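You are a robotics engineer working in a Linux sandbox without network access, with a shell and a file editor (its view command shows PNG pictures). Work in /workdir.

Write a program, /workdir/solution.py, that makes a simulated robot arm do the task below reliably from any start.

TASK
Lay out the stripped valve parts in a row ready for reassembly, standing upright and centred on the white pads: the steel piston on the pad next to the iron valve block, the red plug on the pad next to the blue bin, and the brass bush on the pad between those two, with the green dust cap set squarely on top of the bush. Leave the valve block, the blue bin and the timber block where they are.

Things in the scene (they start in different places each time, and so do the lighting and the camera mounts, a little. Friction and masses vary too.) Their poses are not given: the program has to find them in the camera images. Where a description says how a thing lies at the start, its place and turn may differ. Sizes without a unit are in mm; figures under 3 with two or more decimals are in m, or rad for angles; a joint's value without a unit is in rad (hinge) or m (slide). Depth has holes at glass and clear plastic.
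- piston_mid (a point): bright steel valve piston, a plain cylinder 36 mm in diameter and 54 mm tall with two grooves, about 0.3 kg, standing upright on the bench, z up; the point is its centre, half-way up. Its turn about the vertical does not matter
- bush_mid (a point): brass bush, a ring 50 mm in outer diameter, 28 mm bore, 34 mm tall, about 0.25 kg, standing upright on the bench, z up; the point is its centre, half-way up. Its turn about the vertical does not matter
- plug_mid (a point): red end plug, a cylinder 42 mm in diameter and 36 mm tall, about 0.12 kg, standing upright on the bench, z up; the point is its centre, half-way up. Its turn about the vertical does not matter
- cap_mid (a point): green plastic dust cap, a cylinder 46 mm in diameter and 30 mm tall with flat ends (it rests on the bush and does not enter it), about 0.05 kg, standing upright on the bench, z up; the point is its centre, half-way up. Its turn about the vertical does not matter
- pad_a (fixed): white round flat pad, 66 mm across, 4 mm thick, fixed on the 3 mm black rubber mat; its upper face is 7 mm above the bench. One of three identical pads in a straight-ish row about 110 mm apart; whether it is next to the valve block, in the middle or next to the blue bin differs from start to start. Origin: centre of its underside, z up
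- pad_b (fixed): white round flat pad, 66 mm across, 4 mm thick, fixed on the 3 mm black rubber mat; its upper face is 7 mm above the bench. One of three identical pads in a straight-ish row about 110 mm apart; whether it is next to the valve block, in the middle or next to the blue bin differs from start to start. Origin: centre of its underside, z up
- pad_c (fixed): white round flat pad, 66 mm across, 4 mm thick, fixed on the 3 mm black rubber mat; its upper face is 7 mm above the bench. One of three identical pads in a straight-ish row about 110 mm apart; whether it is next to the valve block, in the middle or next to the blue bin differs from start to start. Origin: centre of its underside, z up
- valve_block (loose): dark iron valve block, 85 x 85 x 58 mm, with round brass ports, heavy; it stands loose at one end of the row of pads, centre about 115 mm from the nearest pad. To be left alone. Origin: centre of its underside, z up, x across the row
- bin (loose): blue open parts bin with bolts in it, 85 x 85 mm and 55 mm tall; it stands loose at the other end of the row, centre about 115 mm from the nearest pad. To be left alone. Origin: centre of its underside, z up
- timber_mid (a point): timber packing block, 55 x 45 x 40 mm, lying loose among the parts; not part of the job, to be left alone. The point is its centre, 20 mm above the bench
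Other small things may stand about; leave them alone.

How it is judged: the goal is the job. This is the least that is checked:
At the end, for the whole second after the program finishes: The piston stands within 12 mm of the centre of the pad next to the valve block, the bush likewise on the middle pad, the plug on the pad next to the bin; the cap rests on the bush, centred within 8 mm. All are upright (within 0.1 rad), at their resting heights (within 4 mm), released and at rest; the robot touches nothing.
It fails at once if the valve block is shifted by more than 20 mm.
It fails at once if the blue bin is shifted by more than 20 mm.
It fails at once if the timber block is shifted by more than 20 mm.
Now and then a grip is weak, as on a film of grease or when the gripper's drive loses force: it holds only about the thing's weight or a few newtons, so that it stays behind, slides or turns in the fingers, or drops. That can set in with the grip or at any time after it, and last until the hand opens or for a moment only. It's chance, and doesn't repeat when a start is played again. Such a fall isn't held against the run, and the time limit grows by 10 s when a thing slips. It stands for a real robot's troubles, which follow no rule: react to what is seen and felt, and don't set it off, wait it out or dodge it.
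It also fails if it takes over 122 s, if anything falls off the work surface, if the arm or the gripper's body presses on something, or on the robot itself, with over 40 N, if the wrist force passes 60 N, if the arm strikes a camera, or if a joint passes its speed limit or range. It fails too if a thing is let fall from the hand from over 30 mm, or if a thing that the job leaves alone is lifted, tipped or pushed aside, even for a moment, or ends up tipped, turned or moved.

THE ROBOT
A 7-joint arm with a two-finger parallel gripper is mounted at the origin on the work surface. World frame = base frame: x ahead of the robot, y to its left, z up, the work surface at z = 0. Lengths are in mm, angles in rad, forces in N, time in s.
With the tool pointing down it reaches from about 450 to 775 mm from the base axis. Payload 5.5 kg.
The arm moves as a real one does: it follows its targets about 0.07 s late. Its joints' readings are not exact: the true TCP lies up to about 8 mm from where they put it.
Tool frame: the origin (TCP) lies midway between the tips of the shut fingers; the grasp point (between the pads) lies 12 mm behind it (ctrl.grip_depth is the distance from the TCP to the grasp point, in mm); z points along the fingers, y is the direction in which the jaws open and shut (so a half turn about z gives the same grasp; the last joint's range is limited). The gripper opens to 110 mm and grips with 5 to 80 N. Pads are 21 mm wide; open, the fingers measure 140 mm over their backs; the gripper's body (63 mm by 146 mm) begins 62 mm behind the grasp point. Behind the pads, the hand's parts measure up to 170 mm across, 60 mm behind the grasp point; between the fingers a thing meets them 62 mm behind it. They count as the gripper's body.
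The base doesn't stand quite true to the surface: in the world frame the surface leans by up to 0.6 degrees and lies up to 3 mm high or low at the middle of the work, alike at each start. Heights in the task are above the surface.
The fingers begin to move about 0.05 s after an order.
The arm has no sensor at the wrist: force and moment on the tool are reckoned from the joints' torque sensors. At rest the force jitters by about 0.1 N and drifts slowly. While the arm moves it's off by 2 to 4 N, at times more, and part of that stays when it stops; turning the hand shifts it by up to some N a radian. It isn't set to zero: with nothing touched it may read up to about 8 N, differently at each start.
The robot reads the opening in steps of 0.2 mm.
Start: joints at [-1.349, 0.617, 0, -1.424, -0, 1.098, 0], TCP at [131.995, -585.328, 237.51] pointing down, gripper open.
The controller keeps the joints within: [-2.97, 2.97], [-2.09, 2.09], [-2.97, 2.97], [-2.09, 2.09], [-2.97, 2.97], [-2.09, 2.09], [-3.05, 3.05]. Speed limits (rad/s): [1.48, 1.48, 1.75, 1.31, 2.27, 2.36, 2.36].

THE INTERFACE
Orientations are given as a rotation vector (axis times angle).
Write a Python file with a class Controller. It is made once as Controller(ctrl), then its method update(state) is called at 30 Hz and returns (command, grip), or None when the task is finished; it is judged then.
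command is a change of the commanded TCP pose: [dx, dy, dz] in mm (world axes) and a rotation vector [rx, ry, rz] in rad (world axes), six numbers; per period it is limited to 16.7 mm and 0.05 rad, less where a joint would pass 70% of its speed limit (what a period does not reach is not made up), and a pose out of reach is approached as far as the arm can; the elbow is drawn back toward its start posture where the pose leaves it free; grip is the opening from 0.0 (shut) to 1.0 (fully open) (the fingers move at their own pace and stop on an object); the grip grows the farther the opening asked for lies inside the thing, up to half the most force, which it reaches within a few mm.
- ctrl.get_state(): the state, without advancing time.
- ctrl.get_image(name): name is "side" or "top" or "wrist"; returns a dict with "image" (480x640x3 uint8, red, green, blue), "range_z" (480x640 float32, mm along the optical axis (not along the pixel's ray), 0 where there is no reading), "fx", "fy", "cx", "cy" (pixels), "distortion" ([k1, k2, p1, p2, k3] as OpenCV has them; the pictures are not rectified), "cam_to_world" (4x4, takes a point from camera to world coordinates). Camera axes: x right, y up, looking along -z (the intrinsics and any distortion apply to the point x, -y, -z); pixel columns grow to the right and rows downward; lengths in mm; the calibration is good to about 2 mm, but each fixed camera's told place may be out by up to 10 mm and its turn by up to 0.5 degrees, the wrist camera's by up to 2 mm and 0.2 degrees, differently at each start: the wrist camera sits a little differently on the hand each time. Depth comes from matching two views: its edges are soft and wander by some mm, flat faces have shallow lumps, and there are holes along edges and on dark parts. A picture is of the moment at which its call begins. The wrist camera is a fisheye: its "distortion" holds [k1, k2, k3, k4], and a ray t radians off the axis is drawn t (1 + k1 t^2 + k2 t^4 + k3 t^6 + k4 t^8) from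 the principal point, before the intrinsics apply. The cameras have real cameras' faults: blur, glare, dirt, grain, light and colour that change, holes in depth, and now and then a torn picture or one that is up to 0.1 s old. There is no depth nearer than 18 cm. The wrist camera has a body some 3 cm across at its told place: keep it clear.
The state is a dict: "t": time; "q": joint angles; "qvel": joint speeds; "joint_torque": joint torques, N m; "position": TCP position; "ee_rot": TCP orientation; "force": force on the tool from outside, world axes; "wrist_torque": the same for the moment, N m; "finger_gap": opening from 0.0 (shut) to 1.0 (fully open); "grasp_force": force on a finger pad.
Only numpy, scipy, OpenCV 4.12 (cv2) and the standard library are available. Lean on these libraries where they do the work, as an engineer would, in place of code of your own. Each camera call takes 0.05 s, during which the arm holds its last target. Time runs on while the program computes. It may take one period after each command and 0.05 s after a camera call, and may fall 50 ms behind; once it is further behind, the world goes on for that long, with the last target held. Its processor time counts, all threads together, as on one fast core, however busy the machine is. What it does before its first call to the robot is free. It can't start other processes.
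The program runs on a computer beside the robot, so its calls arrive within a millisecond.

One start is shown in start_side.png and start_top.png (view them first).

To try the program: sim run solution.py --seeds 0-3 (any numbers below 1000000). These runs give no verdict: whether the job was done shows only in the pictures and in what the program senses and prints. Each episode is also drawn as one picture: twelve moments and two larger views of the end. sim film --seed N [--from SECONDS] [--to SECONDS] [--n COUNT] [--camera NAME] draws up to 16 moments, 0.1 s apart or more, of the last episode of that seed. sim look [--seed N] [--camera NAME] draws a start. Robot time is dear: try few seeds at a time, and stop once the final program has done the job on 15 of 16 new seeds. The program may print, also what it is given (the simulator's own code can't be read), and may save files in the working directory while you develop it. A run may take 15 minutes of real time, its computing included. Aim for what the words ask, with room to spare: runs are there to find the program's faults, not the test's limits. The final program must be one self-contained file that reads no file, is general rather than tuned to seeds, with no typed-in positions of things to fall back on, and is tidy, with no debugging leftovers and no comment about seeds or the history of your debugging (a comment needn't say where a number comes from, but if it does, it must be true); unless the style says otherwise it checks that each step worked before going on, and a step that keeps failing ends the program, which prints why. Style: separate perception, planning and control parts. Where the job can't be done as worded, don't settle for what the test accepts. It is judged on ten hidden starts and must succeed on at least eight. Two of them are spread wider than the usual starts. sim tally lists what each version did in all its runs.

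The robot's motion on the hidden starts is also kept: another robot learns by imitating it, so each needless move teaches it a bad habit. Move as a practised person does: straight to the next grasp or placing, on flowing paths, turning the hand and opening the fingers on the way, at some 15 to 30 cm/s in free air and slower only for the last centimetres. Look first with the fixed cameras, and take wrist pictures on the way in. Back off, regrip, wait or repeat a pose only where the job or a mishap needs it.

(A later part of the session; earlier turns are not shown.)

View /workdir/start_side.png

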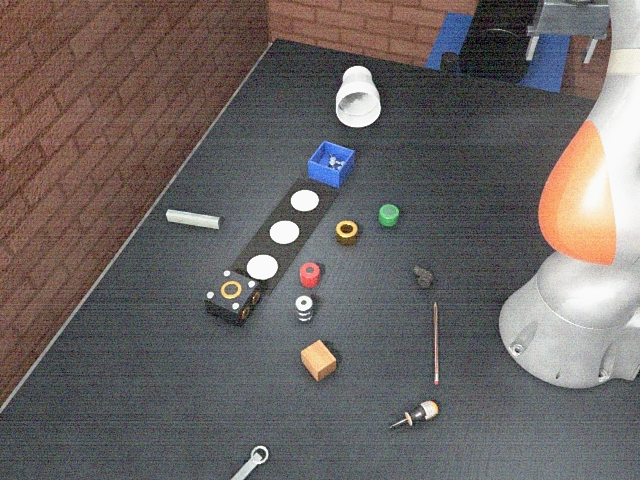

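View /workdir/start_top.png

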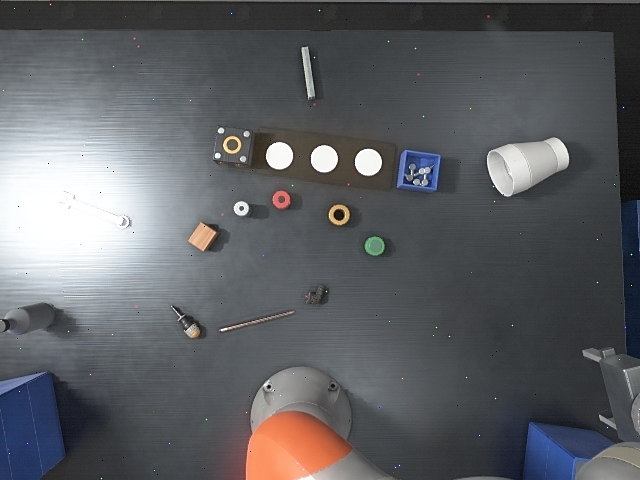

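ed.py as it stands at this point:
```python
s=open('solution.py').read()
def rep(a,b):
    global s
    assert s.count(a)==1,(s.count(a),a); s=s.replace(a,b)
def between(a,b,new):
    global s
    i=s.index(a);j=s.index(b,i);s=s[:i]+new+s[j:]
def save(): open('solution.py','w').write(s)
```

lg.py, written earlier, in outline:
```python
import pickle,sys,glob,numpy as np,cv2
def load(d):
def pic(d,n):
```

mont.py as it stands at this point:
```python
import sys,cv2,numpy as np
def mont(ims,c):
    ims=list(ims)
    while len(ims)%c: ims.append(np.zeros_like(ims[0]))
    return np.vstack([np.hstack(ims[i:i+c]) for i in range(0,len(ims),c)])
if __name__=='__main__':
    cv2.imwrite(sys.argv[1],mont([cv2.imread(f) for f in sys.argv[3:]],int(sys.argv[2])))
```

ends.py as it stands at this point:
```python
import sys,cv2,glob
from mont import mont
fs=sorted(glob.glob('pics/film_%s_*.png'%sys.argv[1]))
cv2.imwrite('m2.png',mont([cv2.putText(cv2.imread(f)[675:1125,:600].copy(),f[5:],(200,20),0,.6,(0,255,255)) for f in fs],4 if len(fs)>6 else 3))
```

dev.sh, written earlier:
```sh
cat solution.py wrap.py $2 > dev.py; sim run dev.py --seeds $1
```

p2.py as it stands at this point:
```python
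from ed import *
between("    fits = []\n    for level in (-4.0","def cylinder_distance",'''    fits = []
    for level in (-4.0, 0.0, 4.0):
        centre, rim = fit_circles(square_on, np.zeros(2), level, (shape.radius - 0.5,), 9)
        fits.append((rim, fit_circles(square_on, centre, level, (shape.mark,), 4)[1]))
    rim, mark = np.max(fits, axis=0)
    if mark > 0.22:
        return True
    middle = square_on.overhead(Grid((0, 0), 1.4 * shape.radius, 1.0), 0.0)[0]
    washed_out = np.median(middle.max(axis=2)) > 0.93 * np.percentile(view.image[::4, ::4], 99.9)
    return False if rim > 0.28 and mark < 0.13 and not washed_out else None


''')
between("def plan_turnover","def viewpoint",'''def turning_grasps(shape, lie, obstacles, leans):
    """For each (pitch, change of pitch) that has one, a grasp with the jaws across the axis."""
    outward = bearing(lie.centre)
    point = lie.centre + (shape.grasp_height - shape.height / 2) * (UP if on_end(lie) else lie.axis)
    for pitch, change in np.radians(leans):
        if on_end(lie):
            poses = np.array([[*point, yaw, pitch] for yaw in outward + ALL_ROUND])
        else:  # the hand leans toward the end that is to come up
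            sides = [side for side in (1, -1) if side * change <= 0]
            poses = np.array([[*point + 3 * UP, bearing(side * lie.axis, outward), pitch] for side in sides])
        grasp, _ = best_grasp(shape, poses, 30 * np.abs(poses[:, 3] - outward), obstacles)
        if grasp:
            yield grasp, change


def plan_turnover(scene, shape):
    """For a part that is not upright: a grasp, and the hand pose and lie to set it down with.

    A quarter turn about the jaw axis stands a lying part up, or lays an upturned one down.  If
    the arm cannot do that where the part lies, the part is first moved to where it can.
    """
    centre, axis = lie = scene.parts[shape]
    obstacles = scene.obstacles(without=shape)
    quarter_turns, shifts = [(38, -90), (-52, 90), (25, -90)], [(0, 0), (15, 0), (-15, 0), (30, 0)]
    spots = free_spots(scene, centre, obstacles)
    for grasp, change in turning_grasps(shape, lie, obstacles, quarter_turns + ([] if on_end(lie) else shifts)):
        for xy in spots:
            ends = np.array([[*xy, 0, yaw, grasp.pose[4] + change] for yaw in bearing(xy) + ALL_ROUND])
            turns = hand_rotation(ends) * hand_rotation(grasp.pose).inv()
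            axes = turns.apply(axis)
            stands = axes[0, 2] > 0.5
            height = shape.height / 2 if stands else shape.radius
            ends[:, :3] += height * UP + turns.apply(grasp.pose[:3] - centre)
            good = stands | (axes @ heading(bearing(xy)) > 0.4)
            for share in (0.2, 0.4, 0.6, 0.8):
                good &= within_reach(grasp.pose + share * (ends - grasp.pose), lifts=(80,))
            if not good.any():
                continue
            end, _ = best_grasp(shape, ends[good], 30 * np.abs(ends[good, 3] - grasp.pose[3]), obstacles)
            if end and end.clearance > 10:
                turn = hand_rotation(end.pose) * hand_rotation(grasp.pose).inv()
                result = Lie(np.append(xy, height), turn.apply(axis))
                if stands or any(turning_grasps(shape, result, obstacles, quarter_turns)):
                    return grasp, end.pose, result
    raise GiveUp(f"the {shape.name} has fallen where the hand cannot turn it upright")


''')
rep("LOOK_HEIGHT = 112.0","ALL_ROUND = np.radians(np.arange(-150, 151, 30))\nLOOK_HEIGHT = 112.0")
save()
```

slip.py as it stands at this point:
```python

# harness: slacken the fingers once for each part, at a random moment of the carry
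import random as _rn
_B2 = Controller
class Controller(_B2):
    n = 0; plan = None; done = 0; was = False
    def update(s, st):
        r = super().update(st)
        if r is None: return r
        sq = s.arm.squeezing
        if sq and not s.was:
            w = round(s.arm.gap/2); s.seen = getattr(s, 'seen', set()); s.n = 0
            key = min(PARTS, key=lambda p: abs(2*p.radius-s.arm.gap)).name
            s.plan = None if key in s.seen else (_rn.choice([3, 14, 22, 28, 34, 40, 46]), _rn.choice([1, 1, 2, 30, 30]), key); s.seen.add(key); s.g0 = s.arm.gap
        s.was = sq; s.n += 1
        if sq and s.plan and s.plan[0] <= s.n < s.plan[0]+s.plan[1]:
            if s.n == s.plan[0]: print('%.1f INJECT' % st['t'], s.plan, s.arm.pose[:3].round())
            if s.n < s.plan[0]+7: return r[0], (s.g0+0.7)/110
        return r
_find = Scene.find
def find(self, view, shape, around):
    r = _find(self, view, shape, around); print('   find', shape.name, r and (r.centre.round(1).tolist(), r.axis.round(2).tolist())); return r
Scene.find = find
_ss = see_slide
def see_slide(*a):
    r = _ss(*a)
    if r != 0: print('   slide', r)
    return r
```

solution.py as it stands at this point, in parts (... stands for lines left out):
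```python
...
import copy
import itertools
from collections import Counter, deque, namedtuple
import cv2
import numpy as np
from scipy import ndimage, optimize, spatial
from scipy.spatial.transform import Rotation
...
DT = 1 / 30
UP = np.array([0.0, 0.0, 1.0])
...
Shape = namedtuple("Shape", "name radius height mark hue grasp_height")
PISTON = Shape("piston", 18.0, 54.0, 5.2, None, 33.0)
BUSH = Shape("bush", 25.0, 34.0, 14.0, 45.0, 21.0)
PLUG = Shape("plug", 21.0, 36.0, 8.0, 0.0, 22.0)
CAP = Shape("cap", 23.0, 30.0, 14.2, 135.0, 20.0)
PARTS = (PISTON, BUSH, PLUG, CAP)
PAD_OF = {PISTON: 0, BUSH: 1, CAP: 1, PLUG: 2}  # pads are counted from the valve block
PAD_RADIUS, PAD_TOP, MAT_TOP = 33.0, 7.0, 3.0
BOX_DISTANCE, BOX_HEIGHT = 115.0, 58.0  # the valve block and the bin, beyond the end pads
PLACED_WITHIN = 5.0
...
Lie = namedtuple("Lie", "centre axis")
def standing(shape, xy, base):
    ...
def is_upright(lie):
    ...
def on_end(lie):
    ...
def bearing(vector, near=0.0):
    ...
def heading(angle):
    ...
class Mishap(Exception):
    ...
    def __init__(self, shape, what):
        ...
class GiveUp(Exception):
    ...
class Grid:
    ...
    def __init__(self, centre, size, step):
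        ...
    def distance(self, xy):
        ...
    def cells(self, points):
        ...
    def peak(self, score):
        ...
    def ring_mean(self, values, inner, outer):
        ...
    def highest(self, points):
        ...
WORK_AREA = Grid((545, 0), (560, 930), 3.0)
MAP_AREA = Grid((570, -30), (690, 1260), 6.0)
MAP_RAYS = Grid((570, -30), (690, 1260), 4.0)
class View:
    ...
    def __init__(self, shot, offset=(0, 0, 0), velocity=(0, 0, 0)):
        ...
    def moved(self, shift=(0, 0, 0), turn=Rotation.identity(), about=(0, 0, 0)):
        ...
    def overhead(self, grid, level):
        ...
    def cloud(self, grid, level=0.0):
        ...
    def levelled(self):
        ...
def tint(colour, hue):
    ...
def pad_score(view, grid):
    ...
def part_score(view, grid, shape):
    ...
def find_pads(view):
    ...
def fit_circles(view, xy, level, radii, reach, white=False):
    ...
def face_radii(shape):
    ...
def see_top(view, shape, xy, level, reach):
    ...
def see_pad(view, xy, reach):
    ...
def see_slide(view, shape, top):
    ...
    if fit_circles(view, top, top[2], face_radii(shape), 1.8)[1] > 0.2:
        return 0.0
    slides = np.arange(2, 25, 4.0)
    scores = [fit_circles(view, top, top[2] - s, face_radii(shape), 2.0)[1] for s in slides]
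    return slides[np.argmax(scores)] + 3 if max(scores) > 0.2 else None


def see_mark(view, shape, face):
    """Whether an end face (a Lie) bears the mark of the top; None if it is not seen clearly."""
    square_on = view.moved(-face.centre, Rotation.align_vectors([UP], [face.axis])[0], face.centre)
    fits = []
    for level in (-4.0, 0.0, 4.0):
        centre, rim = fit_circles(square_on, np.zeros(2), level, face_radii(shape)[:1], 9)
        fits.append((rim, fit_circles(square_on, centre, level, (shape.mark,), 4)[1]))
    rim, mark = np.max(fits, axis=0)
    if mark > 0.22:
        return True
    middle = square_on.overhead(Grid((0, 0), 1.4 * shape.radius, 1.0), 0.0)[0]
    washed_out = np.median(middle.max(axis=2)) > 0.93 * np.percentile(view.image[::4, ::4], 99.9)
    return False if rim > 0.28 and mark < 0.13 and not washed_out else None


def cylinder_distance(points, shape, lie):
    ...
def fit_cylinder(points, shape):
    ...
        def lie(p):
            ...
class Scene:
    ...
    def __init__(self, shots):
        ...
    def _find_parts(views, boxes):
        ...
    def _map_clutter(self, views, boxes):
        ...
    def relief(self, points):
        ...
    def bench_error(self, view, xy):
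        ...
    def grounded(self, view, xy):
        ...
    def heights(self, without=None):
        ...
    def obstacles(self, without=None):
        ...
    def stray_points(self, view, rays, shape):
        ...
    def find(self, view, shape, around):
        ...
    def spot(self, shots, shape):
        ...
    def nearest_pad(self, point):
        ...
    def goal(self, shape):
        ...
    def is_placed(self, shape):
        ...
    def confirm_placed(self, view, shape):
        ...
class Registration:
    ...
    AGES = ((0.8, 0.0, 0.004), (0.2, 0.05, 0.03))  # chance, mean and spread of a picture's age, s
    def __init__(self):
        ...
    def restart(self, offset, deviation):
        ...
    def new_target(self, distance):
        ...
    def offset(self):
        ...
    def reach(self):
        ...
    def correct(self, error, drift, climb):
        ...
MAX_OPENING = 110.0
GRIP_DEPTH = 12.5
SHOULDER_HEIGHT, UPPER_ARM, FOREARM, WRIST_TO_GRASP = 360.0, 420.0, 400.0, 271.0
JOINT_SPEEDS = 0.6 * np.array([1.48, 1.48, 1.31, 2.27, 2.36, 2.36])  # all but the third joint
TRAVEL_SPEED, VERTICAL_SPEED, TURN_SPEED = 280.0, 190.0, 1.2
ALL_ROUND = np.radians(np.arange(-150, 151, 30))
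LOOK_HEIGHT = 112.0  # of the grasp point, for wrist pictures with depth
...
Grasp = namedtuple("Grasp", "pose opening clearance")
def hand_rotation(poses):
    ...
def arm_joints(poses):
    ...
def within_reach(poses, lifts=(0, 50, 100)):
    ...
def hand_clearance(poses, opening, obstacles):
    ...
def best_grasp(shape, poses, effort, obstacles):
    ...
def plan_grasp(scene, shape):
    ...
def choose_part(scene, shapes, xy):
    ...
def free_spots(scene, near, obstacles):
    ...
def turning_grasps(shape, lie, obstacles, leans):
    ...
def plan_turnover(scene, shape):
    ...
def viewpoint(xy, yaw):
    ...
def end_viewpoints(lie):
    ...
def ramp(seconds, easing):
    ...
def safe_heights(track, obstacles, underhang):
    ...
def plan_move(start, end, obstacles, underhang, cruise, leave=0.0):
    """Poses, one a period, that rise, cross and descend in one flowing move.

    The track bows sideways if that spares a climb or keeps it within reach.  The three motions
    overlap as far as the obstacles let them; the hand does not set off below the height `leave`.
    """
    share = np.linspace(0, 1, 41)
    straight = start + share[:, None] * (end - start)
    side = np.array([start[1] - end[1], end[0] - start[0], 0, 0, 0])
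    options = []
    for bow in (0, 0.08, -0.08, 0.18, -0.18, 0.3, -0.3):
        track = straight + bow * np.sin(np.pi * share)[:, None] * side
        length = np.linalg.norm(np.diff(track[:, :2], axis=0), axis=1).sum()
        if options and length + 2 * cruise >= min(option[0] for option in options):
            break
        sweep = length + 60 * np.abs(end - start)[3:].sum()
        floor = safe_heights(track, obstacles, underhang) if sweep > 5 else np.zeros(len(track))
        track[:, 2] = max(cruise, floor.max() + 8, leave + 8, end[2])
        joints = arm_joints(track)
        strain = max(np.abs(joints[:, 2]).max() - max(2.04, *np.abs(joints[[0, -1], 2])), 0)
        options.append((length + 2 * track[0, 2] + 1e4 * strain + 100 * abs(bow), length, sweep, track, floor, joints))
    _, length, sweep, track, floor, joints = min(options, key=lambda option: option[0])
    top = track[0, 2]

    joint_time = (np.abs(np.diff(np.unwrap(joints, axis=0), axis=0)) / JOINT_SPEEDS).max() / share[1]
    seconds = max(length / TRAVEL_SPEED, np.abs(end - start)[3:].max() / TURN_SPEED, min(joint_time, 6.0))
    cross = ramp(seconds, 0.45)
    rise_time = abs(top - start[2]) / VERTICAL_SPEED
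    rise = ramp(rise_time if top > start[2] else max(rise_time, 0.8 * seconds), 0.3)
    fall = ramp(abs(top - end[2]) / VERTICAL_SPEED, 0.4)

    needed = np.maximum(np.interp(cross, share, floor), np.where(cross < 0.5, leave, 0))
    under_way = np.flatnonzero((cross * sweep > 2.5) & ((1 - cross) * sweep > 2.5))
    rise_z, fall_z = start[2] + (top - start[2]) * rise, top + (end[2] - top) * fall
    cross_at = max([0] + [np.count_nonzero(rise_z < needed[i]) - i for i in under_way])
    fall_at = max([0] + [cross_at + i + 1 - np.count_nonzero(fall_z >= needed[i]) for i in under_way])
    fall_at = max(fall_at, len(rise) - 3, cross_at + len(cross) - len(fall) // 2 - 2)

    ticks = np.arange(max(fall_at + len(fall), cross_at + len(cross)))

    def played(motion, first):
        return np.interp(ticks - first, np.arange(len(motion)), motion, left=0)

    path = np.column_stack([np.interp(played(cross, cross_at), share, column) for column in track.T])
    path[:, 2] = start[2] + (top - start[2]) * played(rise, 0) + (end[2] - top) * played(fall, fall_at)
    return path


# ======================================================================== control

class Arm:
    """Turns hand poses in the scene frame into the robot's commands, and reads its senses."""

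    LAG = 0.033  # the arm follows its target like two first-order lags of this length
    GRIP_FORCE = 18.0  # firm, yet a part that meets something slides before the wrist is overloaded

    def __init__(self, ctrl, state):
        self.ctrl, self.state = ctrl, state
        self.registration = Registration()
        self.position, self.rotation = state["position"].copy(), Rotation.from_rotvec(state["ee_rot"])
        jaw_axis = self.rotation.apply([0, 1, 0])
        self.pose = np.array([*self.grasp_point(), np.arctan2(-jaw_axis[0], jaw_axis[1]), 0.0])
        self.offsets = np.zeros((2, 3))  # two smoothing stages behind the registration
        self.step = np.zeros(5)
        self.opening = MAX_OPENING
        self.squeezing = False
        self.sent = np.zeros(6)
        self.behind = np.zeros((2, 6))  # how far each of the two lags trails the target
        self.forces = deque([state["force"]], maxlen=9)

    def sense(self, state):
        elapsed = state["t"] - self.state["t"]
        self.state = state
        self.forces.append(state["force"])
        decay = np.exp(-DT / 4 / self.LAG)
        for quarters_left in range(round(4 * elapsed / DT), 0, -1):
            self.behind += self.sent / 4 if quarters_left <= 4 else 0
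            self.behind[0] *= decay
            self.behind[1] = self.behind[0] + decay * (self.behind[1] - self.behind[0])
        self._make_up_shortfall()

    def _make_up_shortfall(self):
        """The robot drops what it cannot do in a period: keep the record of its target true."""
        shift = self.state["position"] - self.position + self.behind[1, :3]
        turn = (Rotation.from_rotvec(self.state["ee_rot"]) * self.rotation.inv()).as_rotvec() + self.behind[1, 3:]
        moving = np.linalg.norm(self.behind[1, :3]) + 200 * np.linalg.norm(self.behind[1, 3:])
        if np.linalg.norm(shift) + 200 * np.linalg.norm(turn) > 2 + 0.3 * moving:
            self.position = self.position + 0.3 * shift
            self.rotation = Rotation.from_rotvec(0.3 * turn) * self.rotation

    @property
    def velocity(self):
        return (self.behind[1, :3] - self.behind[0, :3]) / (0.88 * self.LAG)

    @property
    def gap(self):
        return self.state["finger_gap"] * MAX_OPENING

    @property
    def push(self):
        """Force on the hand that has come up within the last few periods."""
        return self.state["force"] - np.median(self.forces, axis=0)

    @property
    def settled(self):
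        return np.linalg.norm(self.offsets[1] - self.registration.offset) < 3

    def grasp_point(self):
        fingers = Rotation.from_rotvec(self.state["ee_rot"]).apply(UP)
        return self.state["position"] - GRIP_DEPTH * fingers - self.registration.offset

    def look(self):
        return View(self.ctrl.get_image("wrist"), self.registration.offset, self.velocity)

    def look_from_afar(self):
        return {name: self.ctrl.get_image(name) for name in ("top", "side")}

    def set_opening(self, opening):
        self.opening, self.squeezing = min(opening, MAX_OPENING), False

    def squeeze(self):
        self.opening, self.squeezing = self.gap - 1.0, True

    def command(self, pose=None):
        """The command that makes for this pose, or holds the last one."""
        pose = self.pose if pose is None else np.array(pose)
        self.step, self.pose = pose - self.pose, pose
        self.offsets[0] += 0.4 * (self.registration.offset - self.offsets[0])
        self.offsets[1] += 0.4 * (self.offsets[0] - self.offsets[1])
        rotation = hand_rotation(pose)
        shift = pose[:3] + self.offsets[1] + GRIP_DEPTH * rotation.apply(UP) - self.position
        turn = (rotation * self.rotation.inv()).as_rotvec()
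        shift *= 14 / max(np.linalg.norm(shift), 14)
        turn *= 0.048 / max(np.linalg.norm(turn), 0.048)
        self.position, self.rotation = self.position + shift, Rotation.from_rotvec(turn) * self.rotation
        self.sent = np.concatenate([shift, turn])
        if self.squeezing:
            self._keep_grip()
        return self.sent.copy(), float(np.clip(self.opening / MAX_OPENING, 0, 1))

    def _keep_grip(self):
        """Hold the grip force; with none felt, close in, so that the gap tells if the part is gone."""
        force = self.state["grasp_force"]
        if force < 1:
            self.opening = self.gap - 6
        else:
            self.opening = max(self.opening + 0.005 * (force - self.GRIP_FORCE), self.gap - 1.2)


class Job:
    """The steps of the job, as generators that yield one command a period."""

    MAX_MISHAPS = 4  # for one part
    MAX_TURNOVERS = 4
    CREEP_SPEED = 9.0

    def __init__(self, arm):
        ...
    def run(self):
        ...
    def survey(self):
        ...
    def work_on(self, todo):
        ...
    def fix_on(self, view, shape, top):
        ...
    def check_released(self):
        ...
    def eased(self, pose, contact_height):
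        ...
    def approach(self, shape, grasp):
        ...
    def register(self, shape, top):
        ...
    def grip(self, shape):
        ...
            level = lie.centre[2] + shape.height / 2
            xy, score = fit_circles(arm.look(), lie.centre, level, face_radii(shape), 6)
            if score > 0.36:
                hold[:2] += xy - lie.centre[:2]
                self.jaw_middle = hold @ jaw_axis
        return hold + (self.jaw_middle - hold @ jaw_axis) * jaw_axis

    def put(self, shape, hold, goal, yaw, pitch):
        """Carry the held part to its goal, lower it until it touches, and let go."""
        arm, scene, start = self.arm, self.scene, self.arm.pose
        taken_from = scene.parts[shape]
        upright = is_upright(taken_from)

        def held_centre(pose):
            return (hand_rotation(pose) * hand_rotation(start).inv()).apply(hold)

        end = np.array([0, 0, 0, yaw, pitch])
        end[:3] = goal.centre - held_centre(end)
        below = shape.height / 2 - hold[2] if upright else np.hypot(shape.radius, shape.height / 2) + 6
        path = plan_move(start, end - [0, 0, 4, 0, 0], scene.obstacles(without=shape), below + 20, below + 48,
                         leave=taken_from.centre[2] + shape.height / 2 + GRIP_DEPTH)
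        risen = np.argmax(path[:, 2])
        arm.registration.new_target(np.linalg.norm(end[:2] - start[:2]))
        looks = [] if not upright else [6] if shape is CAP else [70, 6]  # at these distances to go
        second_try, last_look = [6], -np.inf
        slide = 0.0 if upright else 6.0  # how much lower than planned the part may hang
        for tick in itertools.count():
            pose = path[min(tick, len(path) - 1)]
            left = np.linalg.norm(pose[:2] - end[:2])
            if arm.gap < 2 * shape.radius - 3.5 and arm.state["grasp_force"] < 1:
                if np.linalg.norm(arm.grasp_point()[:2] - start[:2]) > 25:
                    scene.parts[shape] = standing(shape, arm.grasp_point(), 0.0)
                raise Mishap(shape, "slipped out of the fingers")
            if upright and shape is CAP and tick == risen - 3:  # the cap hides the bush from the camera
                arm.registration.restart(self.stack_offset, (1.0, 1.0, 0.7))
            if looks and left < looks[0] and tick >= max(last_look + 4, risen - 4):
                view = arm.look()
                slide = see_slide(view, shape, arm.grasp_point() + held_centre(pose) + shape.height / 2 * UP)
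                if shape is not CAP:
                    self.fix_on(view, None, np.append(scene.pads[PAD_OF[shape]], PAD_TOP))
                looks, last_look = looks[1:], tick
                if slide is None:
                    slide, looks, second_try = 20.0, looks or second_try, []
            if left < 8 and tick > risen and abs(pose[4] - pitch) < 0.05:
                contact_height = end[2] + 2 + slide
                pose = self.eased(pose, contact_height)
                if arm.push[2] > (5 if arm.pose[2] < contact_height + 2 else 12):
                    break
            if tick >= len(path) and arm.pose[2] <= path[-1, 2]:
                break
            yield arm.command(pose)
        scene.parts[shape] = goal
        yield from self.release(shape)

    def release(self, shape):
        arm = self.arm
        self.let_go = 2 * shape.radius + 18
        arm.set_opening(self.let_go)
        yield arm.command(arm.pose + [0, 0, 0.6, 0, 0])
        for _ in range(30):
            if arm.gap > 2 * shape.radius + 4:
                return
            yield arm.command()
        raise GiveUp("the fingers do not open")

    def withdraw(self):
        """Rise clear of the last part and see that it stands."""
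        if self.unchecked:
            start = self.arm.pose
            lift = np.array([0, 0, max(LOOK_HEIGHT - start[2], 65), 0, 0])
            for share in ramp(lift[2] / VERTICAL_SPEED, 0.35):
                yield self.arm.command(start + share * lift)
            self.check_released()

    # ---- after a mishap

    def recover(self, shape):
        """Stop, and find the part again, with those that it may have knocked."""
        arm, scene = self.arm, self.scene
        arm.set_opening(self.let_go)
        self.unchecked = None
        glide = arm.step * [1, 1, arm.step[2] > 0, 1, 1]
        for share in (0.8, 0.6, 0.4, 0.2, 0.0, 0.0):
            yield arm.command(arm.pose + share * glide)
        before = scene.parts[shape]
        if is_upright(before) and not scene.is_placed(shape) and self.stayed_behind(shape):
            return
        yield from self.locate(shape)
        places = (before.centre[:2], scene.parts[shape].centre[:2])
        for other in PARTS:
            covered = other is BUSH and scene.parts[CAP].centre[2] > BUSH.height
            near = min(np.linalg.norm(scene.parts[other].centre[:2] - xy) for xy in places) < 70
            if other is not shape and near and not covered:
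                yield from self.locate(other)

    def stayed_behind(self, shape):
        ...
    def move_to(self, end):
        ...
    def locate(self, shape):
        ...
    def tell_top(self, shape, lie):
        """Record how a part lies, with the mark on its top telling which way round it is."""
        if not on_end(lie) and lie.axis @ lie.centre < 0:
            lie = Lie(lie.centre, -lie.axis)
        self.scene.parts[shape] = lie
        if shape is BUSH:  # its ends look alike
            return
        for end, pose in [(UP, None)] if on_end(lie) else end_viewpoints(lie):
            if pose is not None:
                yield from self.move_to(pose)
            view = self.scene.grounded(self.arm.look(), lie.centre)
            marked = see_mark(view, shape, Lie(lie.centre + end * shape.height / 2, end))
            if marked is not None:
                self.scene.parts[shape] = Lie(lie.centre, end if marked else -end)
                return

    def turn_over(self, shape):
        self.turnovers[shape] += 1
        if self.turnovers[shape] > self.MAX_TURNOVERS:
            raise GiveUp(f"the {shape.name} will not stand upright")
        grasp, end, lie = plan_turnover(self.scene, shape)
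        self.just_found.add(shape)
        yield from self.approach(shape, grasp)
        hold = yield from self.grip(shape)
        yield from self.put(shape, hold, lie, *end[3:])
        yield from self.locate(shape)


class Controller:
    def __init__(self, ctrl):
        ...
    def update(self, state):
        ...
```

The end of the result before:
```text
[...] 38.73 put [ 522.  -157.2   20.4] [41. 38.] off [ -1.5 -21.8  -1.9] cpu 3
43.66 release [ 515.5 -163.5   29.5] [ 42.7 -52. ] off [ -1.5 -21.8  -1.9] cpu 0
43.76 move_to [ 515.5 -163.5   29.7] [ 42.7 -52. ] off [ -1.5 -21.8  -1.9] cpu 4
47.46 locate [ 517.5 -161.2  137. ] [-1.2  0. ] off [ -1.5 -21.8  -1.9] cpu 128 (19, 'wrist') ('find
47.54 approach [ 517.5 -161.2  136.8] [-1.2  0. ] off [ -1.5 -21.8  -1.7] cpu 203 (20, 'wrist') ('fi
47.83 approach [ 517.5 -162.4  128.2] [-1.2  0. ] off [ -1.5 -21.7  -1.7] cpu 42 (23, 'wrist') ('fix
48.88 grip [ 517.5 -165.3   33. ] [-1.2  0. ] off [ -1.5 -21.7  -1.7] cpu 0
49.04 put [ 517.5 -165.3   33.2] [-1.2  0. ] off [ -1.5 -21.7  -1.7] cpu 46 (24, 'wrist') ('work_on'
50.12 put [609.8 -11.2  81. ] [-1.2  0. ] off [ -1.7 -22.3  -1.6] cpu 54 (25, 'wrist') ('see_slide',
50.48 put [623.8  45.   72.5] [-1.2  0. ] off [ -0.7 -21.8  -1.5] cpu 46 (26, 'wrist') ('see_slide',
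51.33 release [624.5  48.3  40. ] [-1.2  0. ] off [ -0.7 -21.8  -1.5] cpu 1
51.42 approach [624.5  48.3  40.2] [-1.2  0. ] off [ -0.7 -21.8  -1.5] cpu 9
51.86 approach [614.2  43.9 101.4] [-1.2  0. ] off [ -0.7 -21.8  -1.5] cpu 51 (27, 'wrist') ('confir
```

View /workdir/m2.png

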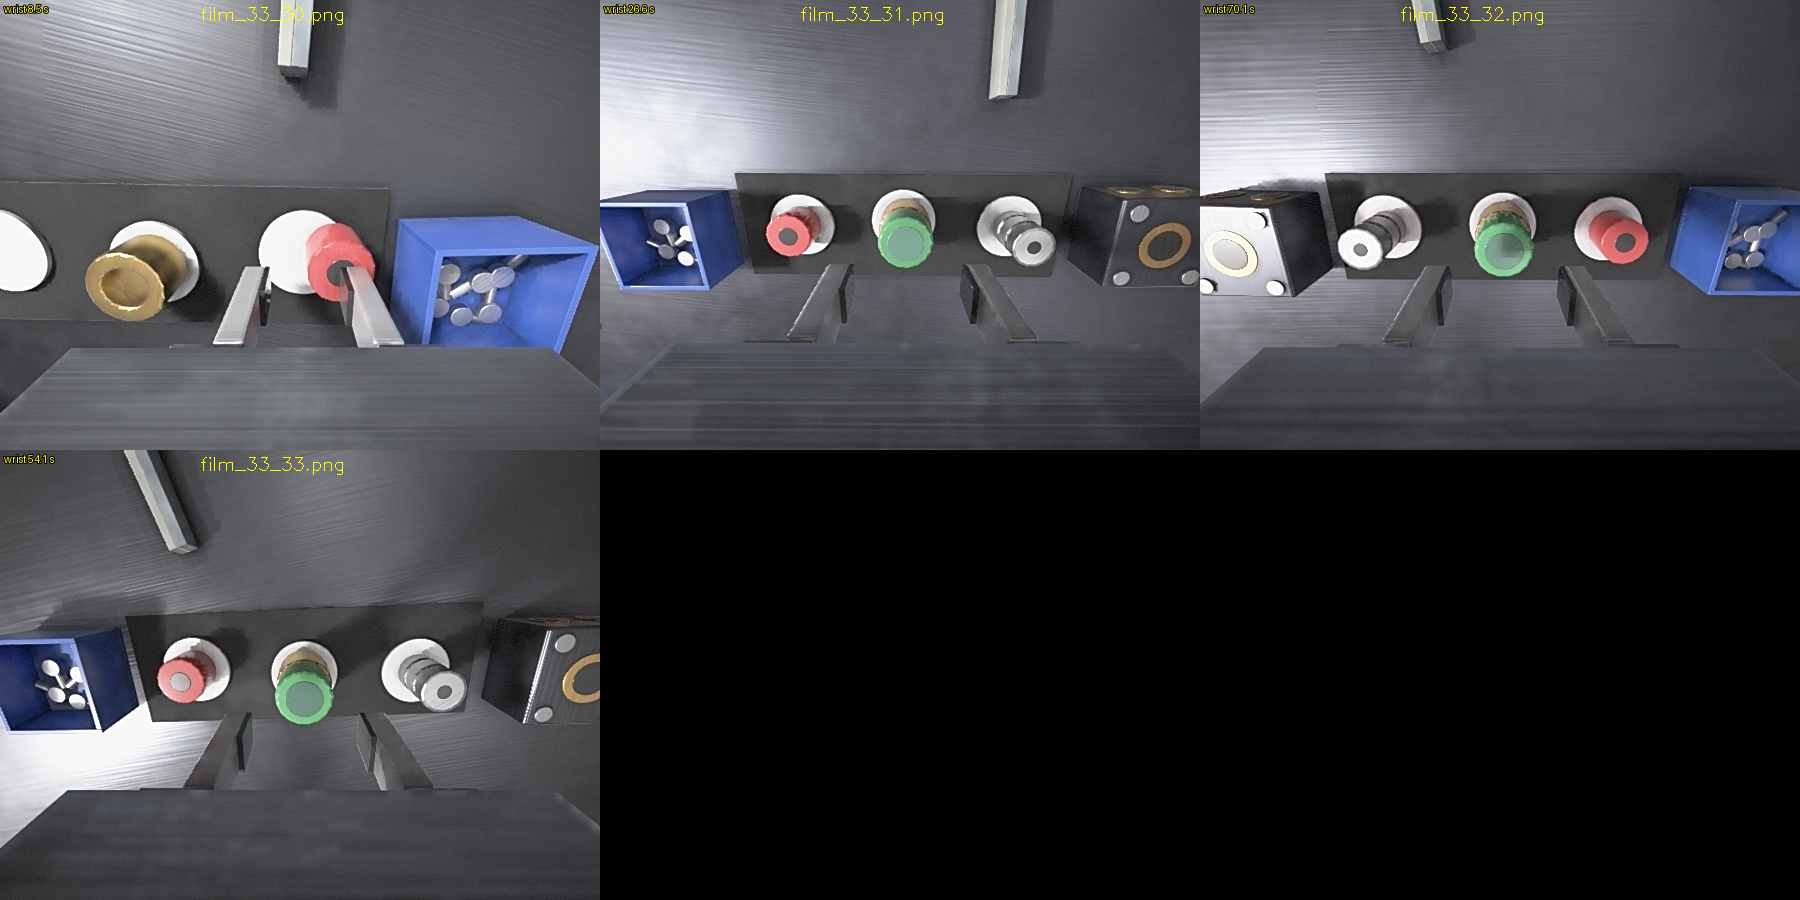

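```bash
cd /workdir; cat > p5.py <<'EOF'
from ed import *
between("    joint_time = (np.abs","    rise_time =",'''    steps = np.diff(track, axis=0)
    times = np.max([np.linalg.norm(steps[:, :2], axis=1) / TRAVEL_SPEED,
                    np.abs(steps[:, 3:]).max(axis=1) / TURN_SPEED,
                    (np.abs(np.diff(np.unwrap(joints, axis=0), axis=0)) / JOINT_SPEEDS).max(axis=1)], axis=0)
    clock = np.append(0, np.cumsum(np.clip(times, 1e-4, 0.3)))
    seconds = clock[-1]
    cross = np.interp(seconds * ramp(seconds, 0.45), clock, share)
''')
rep("100 * abs(bow), length, sweep, track","100 * abs(bow), sweep, track")
rep("    _, length, sweep, track, floor, joints =","    _, sweep, track, floor, joints =")
between("    def put(self","    def withdraw(self",'''    def put(self, shape, hold, goal, yaw, pitch):
        """Carry the held part to its goal, lower it until it touches, and let go."""
        arm, scene, start = self.arm, self.scene, self.arm.pose
        taken_from = scene.parts[shape]
        upright = is_upright(taken_from)

        def held_centre(pose):
            return (hand_rotation(pose) * hand_rotation(start).inv()).apply(hold)

        end = np.array([0, 0, 0, yaw, pitch])
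        end[:3] = goal.centre - held_centre(end)
        below = shape.height / 2 - hold[2] if upright else np.hypot(shape.radius, shape.height / 2) + 6
        path = plan_move(start, end - [0, 0, 4, 0, 0], scene.obstacles(without=shape), below + 20, below + 48,
                         leave=taken_from.centre[2] + shape.height / 2 + GRIP_DEPTH)
        risen = np.argmax(path[:, 2])
        arm.registration.new_target(np.linalg.norm(end[:2] - start[:2]))
        looks = [] if not upright else [6] if shape is CAP else [70, 6]  # at these distances to go
        second_try, last_look = [6], -np.inf
        slide = 0.0 if upright else 6.0  # how much lower than planned the part may hang
        slack = False
        for tick in itertools.count():
            pose = path[min(tick, len(path) - 1)]
            left = np.linalg.norm(pose[:2] - end[:2])
            if arm.state["grasp_force"] < 1 and not slack and tick > risen:
                yield from self.feel_for_part(shape)
            if self.hand_empty(shape):
                if np.linalg.norm(arm.grasp_point()[:2] - start[:2]) > 25:
                    scene.parts[shape] = standing(shape, arm.grasp_point(), 0.0)
                raise Mishap(shape, "slipped out of the fingers")
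            if slack and upright and arm.state["grasp_force"] > 10:  # see where the grip caught it again
                looks = looks or [6]
            slack = arm.state["grasp_force"] < (10 if slack else 1)
            if upright and shape is CAP and tick == risen - 3:  # the cap hides the bush from the camera
                arm.registration.restart(self.stack_offset, (1.0, 1.0, 0.7))
            if looks and left < looks[0] and tick >= max(last_look + 4, risen - 4):
                view = arm.look()
                slide = see_slide(view, shape, arm.grasp_point() + held_centre(pose) + shape.height / 2 * UP)
                if shape is not CAP:
                    self.fix_on(view, None, np.append(scene.pads[PAD_OF[shape]], PAD_TOP))
                looks, last_look = looks[1:], tick
                if slide is None:
                    slide, looks, second_try = self.MOST_SLIDE, looks or second_try, []
            if arm.state["grasp_force"] < 10:
                slide = self.MOST_SLIDE
            if tick > risen and abs(pose[4] - pitch) < 0.05:
                contact_height = end[2] + 2 + slide
                pose = self.eased(pose, contact_height)
                if left < 8 and arm.push[2] > (5 if arm.pose[2] < contact_height + 2 else 12):
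                    break
            if tick >= len(path) and arm.pose[2] <= path[-1, 2]:
                break
            yield arm.command(pose)
        scene.parts[shape] = goal
        yield from self.release(shape)

    def release(self, shape):
        arm = self.arm
        self.let_go = 2 * shape.radius + 18
        arm.set_opening(self.let_go)
        yield arm.stop_descent()
        for _ in range(30):
            if arm.gap > 2 * shape.radius + 4:
                return
            yield arm.command()
        raise GiveUp("the fingers do not open")

''')
# the carry's watch on the grip, kept in one small class
between("        looks = [] if not upright else [6]","        scene.parts[shape] = goal\n",'''        looks = [] if not upright else [6] if shape is CAP else [70, 6]  # at these distances to go
        second_try, last_look = [6] if upright else [], -np.inf
        slide = 0.0 if upright else 6.0  # how much lower than planned the part may hang
        felt_for = False
        for tick in itertools.count():
            pose = path[min(tick, len(path) - 1)]
            left = np.linalg.norm(pose[:2] - end[:2])
            force = arm.state["grasp_force"]
            if force < 1 and arm.step[2] < 0 and not felt_for:
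                yield from self.feel_for_part(shape)
            if self.hand_empty(shape):
                if np.linalg.norm(arm.grasp_point()[:2] - start[:2]) > 25:
                    scene.parts[shape] = standing(shape, arm.grasp_point(), 0.0)
                raise Mishap(shape, "slipped out of the fingers")
            felt_for = force < 1 and (felt_for or arm.step[2] == 0 and tick > risen)
''')
between("            felt_for = force < 1 and (felt","        scene.parts[shape] = goal\n",'''            if upright and shape is CAP and tick == risen - 3:  # the cap hides the bush from the camera
                arm.registration.restart(self.stack_offset, (1.0, 1.0, 0.7))
            if looks and left < looks[0] and tick >= max(last_look + 4, risen - 4):
                view = arm.look()
                slide = see_slide(view, shape, arm.grasp_point() + held_centre(pose) + shape.height / 2 * UP)
                if shape is not CAP:
                    self.fix_on(view, None, np.append(scene.pads[PAD_OF[shape]], PAD_TOP))
                looks, last_look = looks[1:], tick
            if slide is None or force < arm.GRIP_FORCE / 2:
                slide = self.MOST_SLIDE
                if not looks:
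                    looks, second_try = second_try, []
            if tick > risen and abs(pose[4] - pitch) < 0.05:
                contact_height = end[2] + 2 + slide
                pose = self.eased(pose, contact_height)
                if left < 8 and arm.push[2] > (5 if arm.pose[2] < contact_height + 2 else 12):
                    break
            if tick >= len(path) and arm.pose[2] <= path[-1, 2]:
                break
            yield arm.command(pose)
''')
rep("""            if force < 1 and arm.step[2] < 0 and not felt_for:
                yield from self.feel_for_part(shape)
""","""            felt_for = felt_for and force < arm.GRIP_FORCE / 2
            if force < 1 and pose[2] < arm.pose[2] and not felt_for:
                felt_for = True
                yield from self.feel_for_part(shape)
""")
rep("    def release(self, shape):",'''    def hand_empty(self, shape):
        return self.arm.gap < 2 * shape.radius - 3.5 and self.arm.state["grasp_force"] < 1

    def feel_for_part(self, shape):
        """The grip force has gone: do not come down on a dropped part while the fingers close in."""
        yield self.arm.stop_descent(lift=2.0)
        for _ in range(7):
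            if self.hand_empty(shape) or self.arm.state["grasp_force"] > 1:
                return
            yield self.arm.command()

    def release(self, shape):''')
rep("    CREEP_SPEED = 9.0\n","    CREEP_SPEED = 9.0\n    MOST_SLIDE = 20.0  # a part that slides much farther leaves the fingers\n")
rep("    def _keep_grip(self):",'''    def stop_descent(self, lift=0.0):
        """The command that takes the target back up to the height that the hand has got to."""
        pose = self.pose.copy()
        pose[2] += max(self.state["position"][2] - self.position[2], 0) + lift
        command = self.command(pose)
        self.step = np.zeros(5)
        return command

    def _keep_grip(self):''')
between("        for end, pose in [(UP, None)]","    def turn_over",'''        for end, pose in [(UP, None)] if on_end(lie) else end_viewpoints(lie):
            if pose is not None:
                yield from self.move_to(pose)
            view = self.scene.grounded(self.arm.look(), lie.centre)
            marked = see_mark(view, shape, Lie(lie.centre + end * shape.height / 2, end))
            if marked is not None:
                self.scene.parts[shape] = Lie(lie.centre, end if marked else -end)
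            if marked or (marked is False and shape is PLUG):  # the other marks can be too faint to miss
                return

''')
rep("# the other marks can be too faint to miss","# the others' marks are faint: see both ends")
save()
EOF
python3 p5.py; python3 - <<'E'
from lg import *
from mont import mont
ims=[]
for k in('13542','13541'):
  d=glob.glob('logs/*_'+k)[0]
  for l in load(d):
    if any(e[1]=='tell_top' for e in l['ev']):
        n=[e[1] for e in l['ev'] if e[0]=='pic'][-1];print(l['st']['t'],[(e[2],e[-1]) for e in l['ev'] if e[1]=='tell_top']);ims.append(cv2.resize(pic(d,n)['image'][120:360,200:440,::-1],None,fx=2,fy=2))
cv2.imwrite('m.png',mont(ims,4))
E
sed -n '/def put/,/def withdraw/p' solution.py
```

View /workdir/m.png

```text
9.475 [(17.5, 0.27), (5.2, 0.0), (17.5, 0.25), (5.2, 0.0), (17.5, 0.24), (5.2, 0.33)]
22.1417 [(17.5, 0.61), (5.2, 0.0), (17.5, 0.61), (5.2, 0.0), (17.5, 0.58), (5.2, 0.0)]
37.1417 [(17.5, 0.25), (5.2, 0.59), (17.5, 0.27), (5.2, 0.6), (17.5, 0.28), (5.2, 0.59)]
47.5417 [(17.5, 0.61), (5.2, 0.64), (17.5, 0.59), (5.2, 0.64), (17.5, 0.56), (5.2, 0.63)]
20.5083 [(17.5, 0.3), (5.2, 0.0), (17.5, 0.3), (5.2, 0.0), (17.5, 0.3), (5.2, 0.06)]
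31.1583 [(17.5, 0.38), (5.2, 0.59), (17.5, 0.36), (5.2, 0.59), (17.5, 0.36), (5.2, 0.58)]
41.7917 [(17.5, 0.62), (5.2, 0.64), (17.5, 0.61), (5.2, 0.65), (17.5, 0.58), (5.2, 0.65)]
    def put(self, shape, hold, goal, yaw, pitch):
        """Carry the held part to its goal, lower it until it touches, and let go."""
        arm, scene, start = self.arm, self.scene, self.arm.pose
        taken_from = scene.parts[shape]
        upright = is_upright(taken_from)

        def held_centre(pose):
            return (hand_rotation(pose) * hand_rotation(start).inv()).apply(hold)

        end = np.array([0, 0, 0, yaw, pitch])
        end[:3] = goal.centre - held_centre(end)
        below = shape.height / 2 - hold[2] if upright else np.hypot(shape.radius, shape.height / 2) + 6
        path = plan_move(start, end - [0, 0, 4, 0, 0], scene.obstacles(without=shape), below + 20, below + 48,
                         leave=taken_from.centre[2] + shape.height / 2 + GRIP_DEPTH)
        risen = np.argmax(path[:, 2])
        arm.registration.new_target(np.linalg.norm(end[:2] - start[:2]))
        looks = [] if not upright else [6] if shape is CAP else [70, 6]  # at these distances to go
        second_try, last_look = [6] if upright else [], -np.inf
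        slide = 0.0 if upright else 6.0  # how much lower than planned the part may hang
        felt_for = False
        for tick in itertools.count():
            pose = path[min(tick, len(path) - 1)]
            left = np.linalg.norm(pose[:2] - end[:2])
            force = arm.state["grasp_force"]
            felt_for = felt_for and force < arm.GRIP_FORCE / 2
            if force < 1 and pose[2] < arm.pose[2] and not felt_for:
                felt_for = True
                yield from self.feel_for_part(shape)
            if self.hand_empty(shape):
                if np.linalg.norm(arm.grasp_point()[:2] - start[:2]) > 25:
                    scene.parts[shape] = standing(shape, arm.grasp_point(), 0.0)
                raise Mishap(shape, "slipped out of the fingers")
            if upright and shape is CAP and tick == risen - 3:  # the cap hides the bush from the camera
                arm.registration.restart(self.stack_offset, (1.0, 1.0, 0.7))
            if looks and left < looks[0] and tick >= max(last_look + 4, risen - 4):
                view = arm.look()
                slide = see_slide(view, shape, arm.grasp_point() + held_centre(pose) + shape.height / 2 * UP)
                if shape is not CAP:
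                    self.fix_on(view, None, np.append(scene.pads[PAD_OF[shape]], PAD_TOP))
                looks, last_look = looks[1:], tick
            if slide is None or force < arm.GRIP_FORCE / 2:
                slide = self.MOST_SLIDE
                if not looks:
                    looks, second_try = second_try, []
            if tick > risen and abs(pose[4] - pitch) < 0.05:
                contact_height = end[2] + 2 + slide
                pose = self.eased(pose, contact_height)
                if left < 8 and arm.push[2] > (5 if arm.pose[2] < contact_height + 2 else 12):
                    break
            if tick >= len(path) and arm.pose[2] <= path[-1, 2]:
                break
            yield arm.command(pose)
        scene.parts[shape] = goal
        yield from self.release(shape)

    def hand_empty(self, shape):
        return self.arm.gap < 2 * shape.radius - 3.5 and self.arm.state["grasp_force"] < 1

    def feel_for_part(self, shape):
        """The grip force has gone: do not come down on a dropped part while the fingers close in."""
        yield self.arm.stop_descent(lift=2.0)
        for _ in range(7):
            if self.hand_empty(shape) or self.arm.state["grasp_force"] > 1:
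                return
            yield self.arm.command()

    def release(self, shape):
        arm = self.arm
        self.let_go = 2 * shape.radius + 18
        arm.set_opening(self.let_go)
        yield arm.stop_descent()
        for _ in range(30):
            if arm.gap > 2 * shape.radius + 4:
                return
            yield arm.command()
        raise GiveUp("the fingers do not open")

    def withdraw(self):
```

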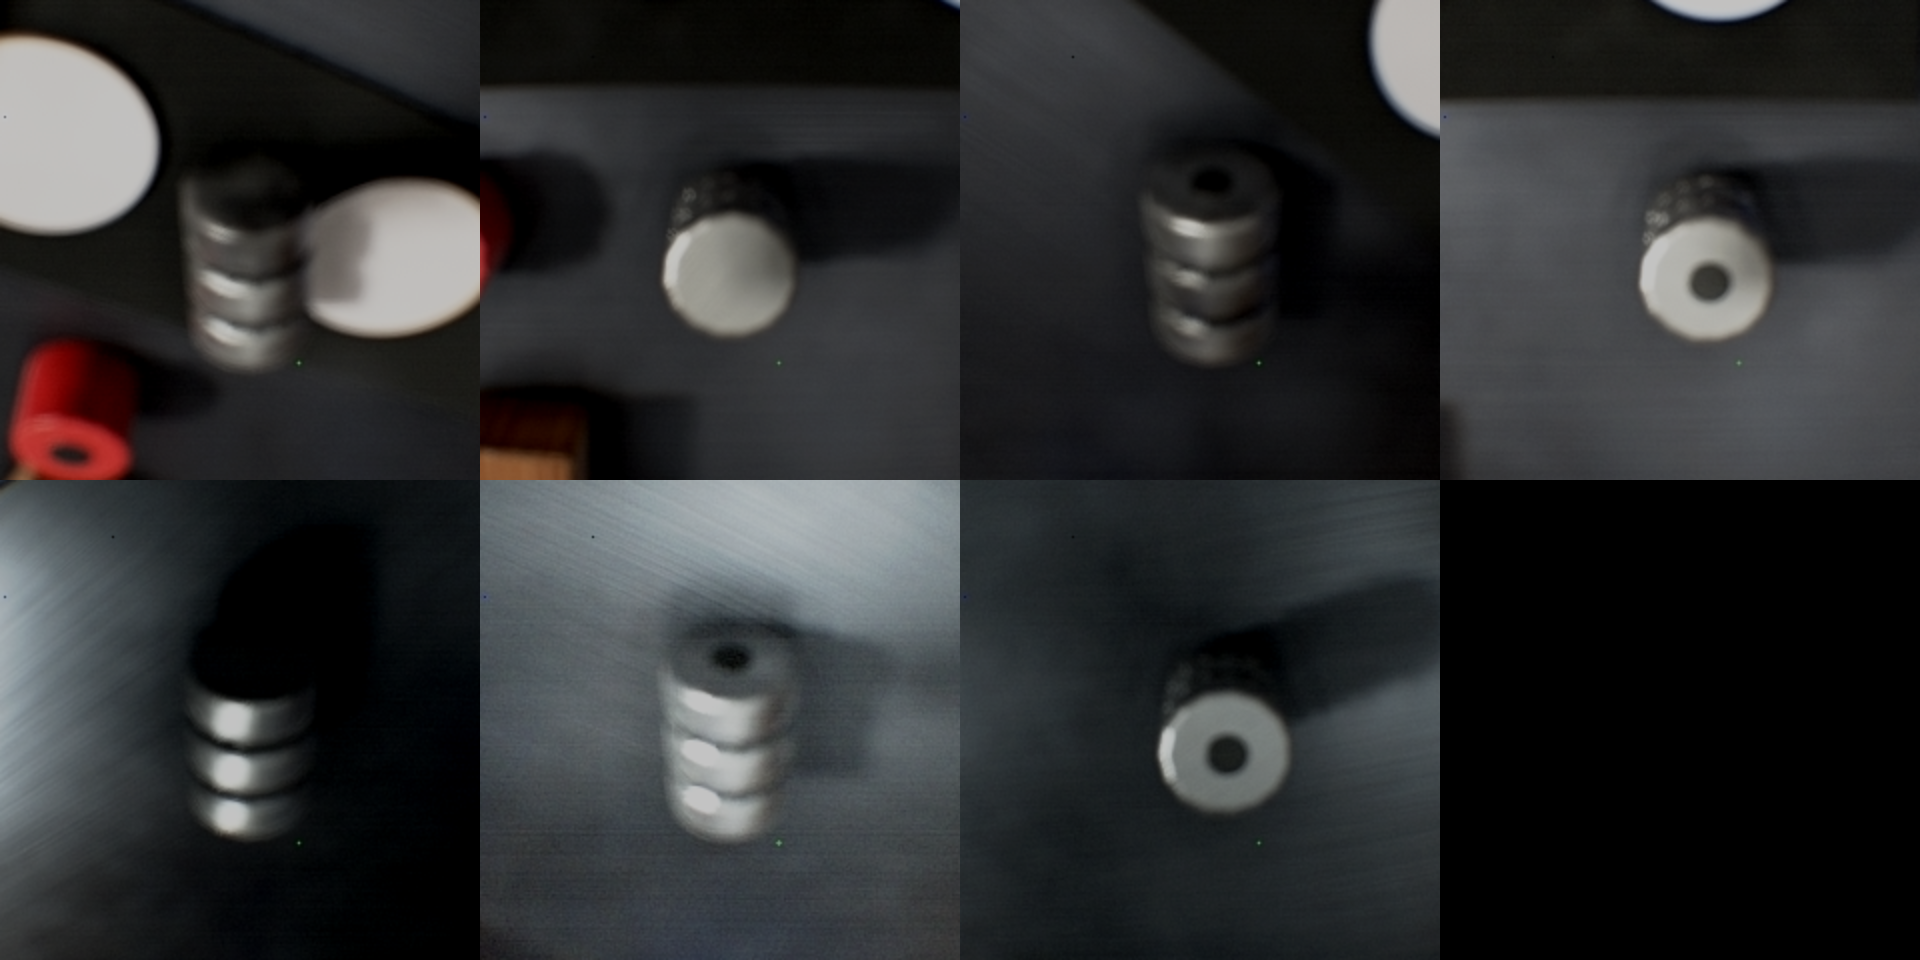

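```bash
cd /workdir; cat > p6.py <<'EOF'
from ed import *
rep("def see_mark(view, shape, face):","def see_mark(view, shape, face, mind_glare):")
rep("rim, mark = np.max(fits, axis=0)","rim, mark = np.median(fits, axis=0)")
rep("    if mark > 0.22:","    if mark > 0.2:")
rep("return False if rim > 0.28 and mark < 0.13 and not washed_out else None","return False if rim > 0.2 and mark < 0.13 and not (washed_out and mind_glare) else None")
rep("""            marked = see_mark(view, shape, Lie(lie.centre + end * shape.height / 2, end))
""","""            mind_glare = shape is CAP or not self.turnovers[shape]
            marked = see_mark(view, shape, Lie(lie.centre + end * shape.height / 2, end), mind_glare)
""")
rep("""        glide = arm.step * [1, 1, arm.step[2] > 0, 1, 1]
        for share in (0.8, 0.6, 0.4, 0.2, 0.0, 0.0):
            yield arm.command(arm.pose + share * glide)
""","""        if arm.step[2] < 0:
            yield arm.stop_descent(lift=2.0)
        glide = arm.step
        for share in (0.8, 0.6, 0.4, 0.2, 0.0):
            yield arm.command(arm.pose + share * glide)
""")
save()
EOF
python3 p6.py; python3 t5.py 2>&1 | tail -1 >/dev/null
python3 - <<'E'
s=open('slip.py').read()
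s=s.replace("_rn.choice([3, 14, 22, 28, 34, 40, 46]), _rn.choice([1, 1, 2, 30, 30])","None, _rn.choice([2, 3, 30, 30])")
s=s.replace("        if sq and s.plan and s.plan[0] <= s.n","        if sq and s.plan and s.plan[0] is None and s.arm.step[2] < -0.1: s.plan = (s.n+_rn.choice([0,0,2,4]),)+s.plan[1:]\n        if sq and s.plan and s.plan[0] is not None and s.plan[0] <= s.n")
s=s.replace("s.n < s.plan[0]+7","s.n < s.plan[0]+4")
open('slip2.py','w').write(s)
E
rm -rf logs/*; sh dev.sh 30-32 slip2.py; python3 ends.py $(ls -t pics | head -1 | cut -d_ -f2)
```

View /workdir/m2.png

```text
seed 30: ran (32.42 s, 0.06 s of it while the program computed)
  peaks (forces smoothed over 0.04 s; joint_speed as a share of its limit): {'wrist_N': 57.02, 'joint_speed': 0.62}
  printed:
    logs/1799219939473_23681
    4.6 INJECT (41, 2, 'bush') [616.  29.  80.]
    4.9 s: bush: slipped out of the fingers
       find bush ([645.7, 41.5, 24.0], [0.0, 0.0, 1.0])
       find bush ([645.6, 41.5, 24.0], [0.0, 0.0, 1.0])
    12.1 INJECT (25, 30, 'plug') [634. -66.  70.]
    12.4 s: plug: slipped out of the fingers
       find plug ([656.8, -86.0, 25.0], [0.0, 0.0, 1.0])
       find plug ([656.8, -86.1, 25.0], [0.0, 0.0, 1.0])
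    22.1 INJECT (40, 30, 'cap') [607.  26.  89.]
    22.4 s: cap: slipped out of the fingers
       find cap ([618.0, 46.2, 56.0], [0.0, 0.0, 1.0])
       find cap ([618.0, 46.1, 56.0], [0.0, 0.0, 1.0])
    29.9 INJECT (36, 30, 'piston') [602. 152.  76.]
       slide None
seed 31: ran (51.43 s)
  peaks (forces smoothed over 0.04 s; joint_speed as a share of its limit): {'wrist_N': 12.43, 'joint_speed': 0.7}
  printed:
    logs/1799219939530_23684
    4.7 INJECT (49, 30, 'piston') [659. -65.  92.]
    4.9 s: piston: slipped out of the fingers
       find piston ([687.0, -51.9, 24.0], [0.77, 0.64, 0.0])
       find piston ([686.9, -51.9, 24.2], [0.78, 0.63, 0.0])
       find piston ([582.1, -52.6, 27.0], [0.0, 0.0, 1.0])
       find piston ([582.1, -52.6, 27.0], [0.0, 0.0, 1.0])
    29.2 INJECT (46, 3, 'plug') [634. 129.  70.]
    29.4 s: plug: slipped out of the fingers
       find plug ([645.0, 172.1, 25.0], [0.0, 0.0, 1.0])
       find plug ([645.0, 172.1, 25.0], [0.0, 0.0, 1.0])
    38.2 INJECT (34, 30, 'bush') [637.  63.  69.]
    38.5 s: bush: slipped out of the fingers
       find bush ([666.6, 12.1, 20.0], [0.0, 0.0, 1.0])
       find bush ([667.7, 13.0, 24.0], [0.0, 0.0, 1.0])
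       find bush ([666.2, 12.7, 20.0], [0.0, 0.0, 1.0])
       find bush ([666.2, 12.4, 20.0], [0.0, 0.0, 1.0])
       slide None
    48.5 INJECT (43, 2, 'cap') [659.  51.  86.]
    48.6 s: cap: slipped out of the fingers
       find cap ([661.2, 51.7, 56.0], [0.0, 0.0, 1.0])
       find cap ([661.2, 51.7, 56.0], [0.0, 0.0, 1.0])
seed 32: ran (19.15 s)
  peaks (forces smoothed over 0.04 s; joint_speed as a share of its limit): {'wrist_N': 8.68, 'joint_speed': 0.62}
  printed:
    logs/1799219939455_23685
    4.5 INJECT (40, 30, 'piston') [597.  24.  97.]
    4.7 s: piston: slipped out of the fingers
       find piston None
       find piston None
       find piston None
       find piston None
       find piston None
       find piston None
       find piston None
       find piston None
    Stopped: the piston is nowhere to be seen
seed 30 drawn, picture: /workdir/pics/film_36_30.png
seed 31 drawn, picture: /workdir/pics/film_36_31.png
seed 32 drawn, picture: /workdir/pics/film_36_32.png
3 run
```

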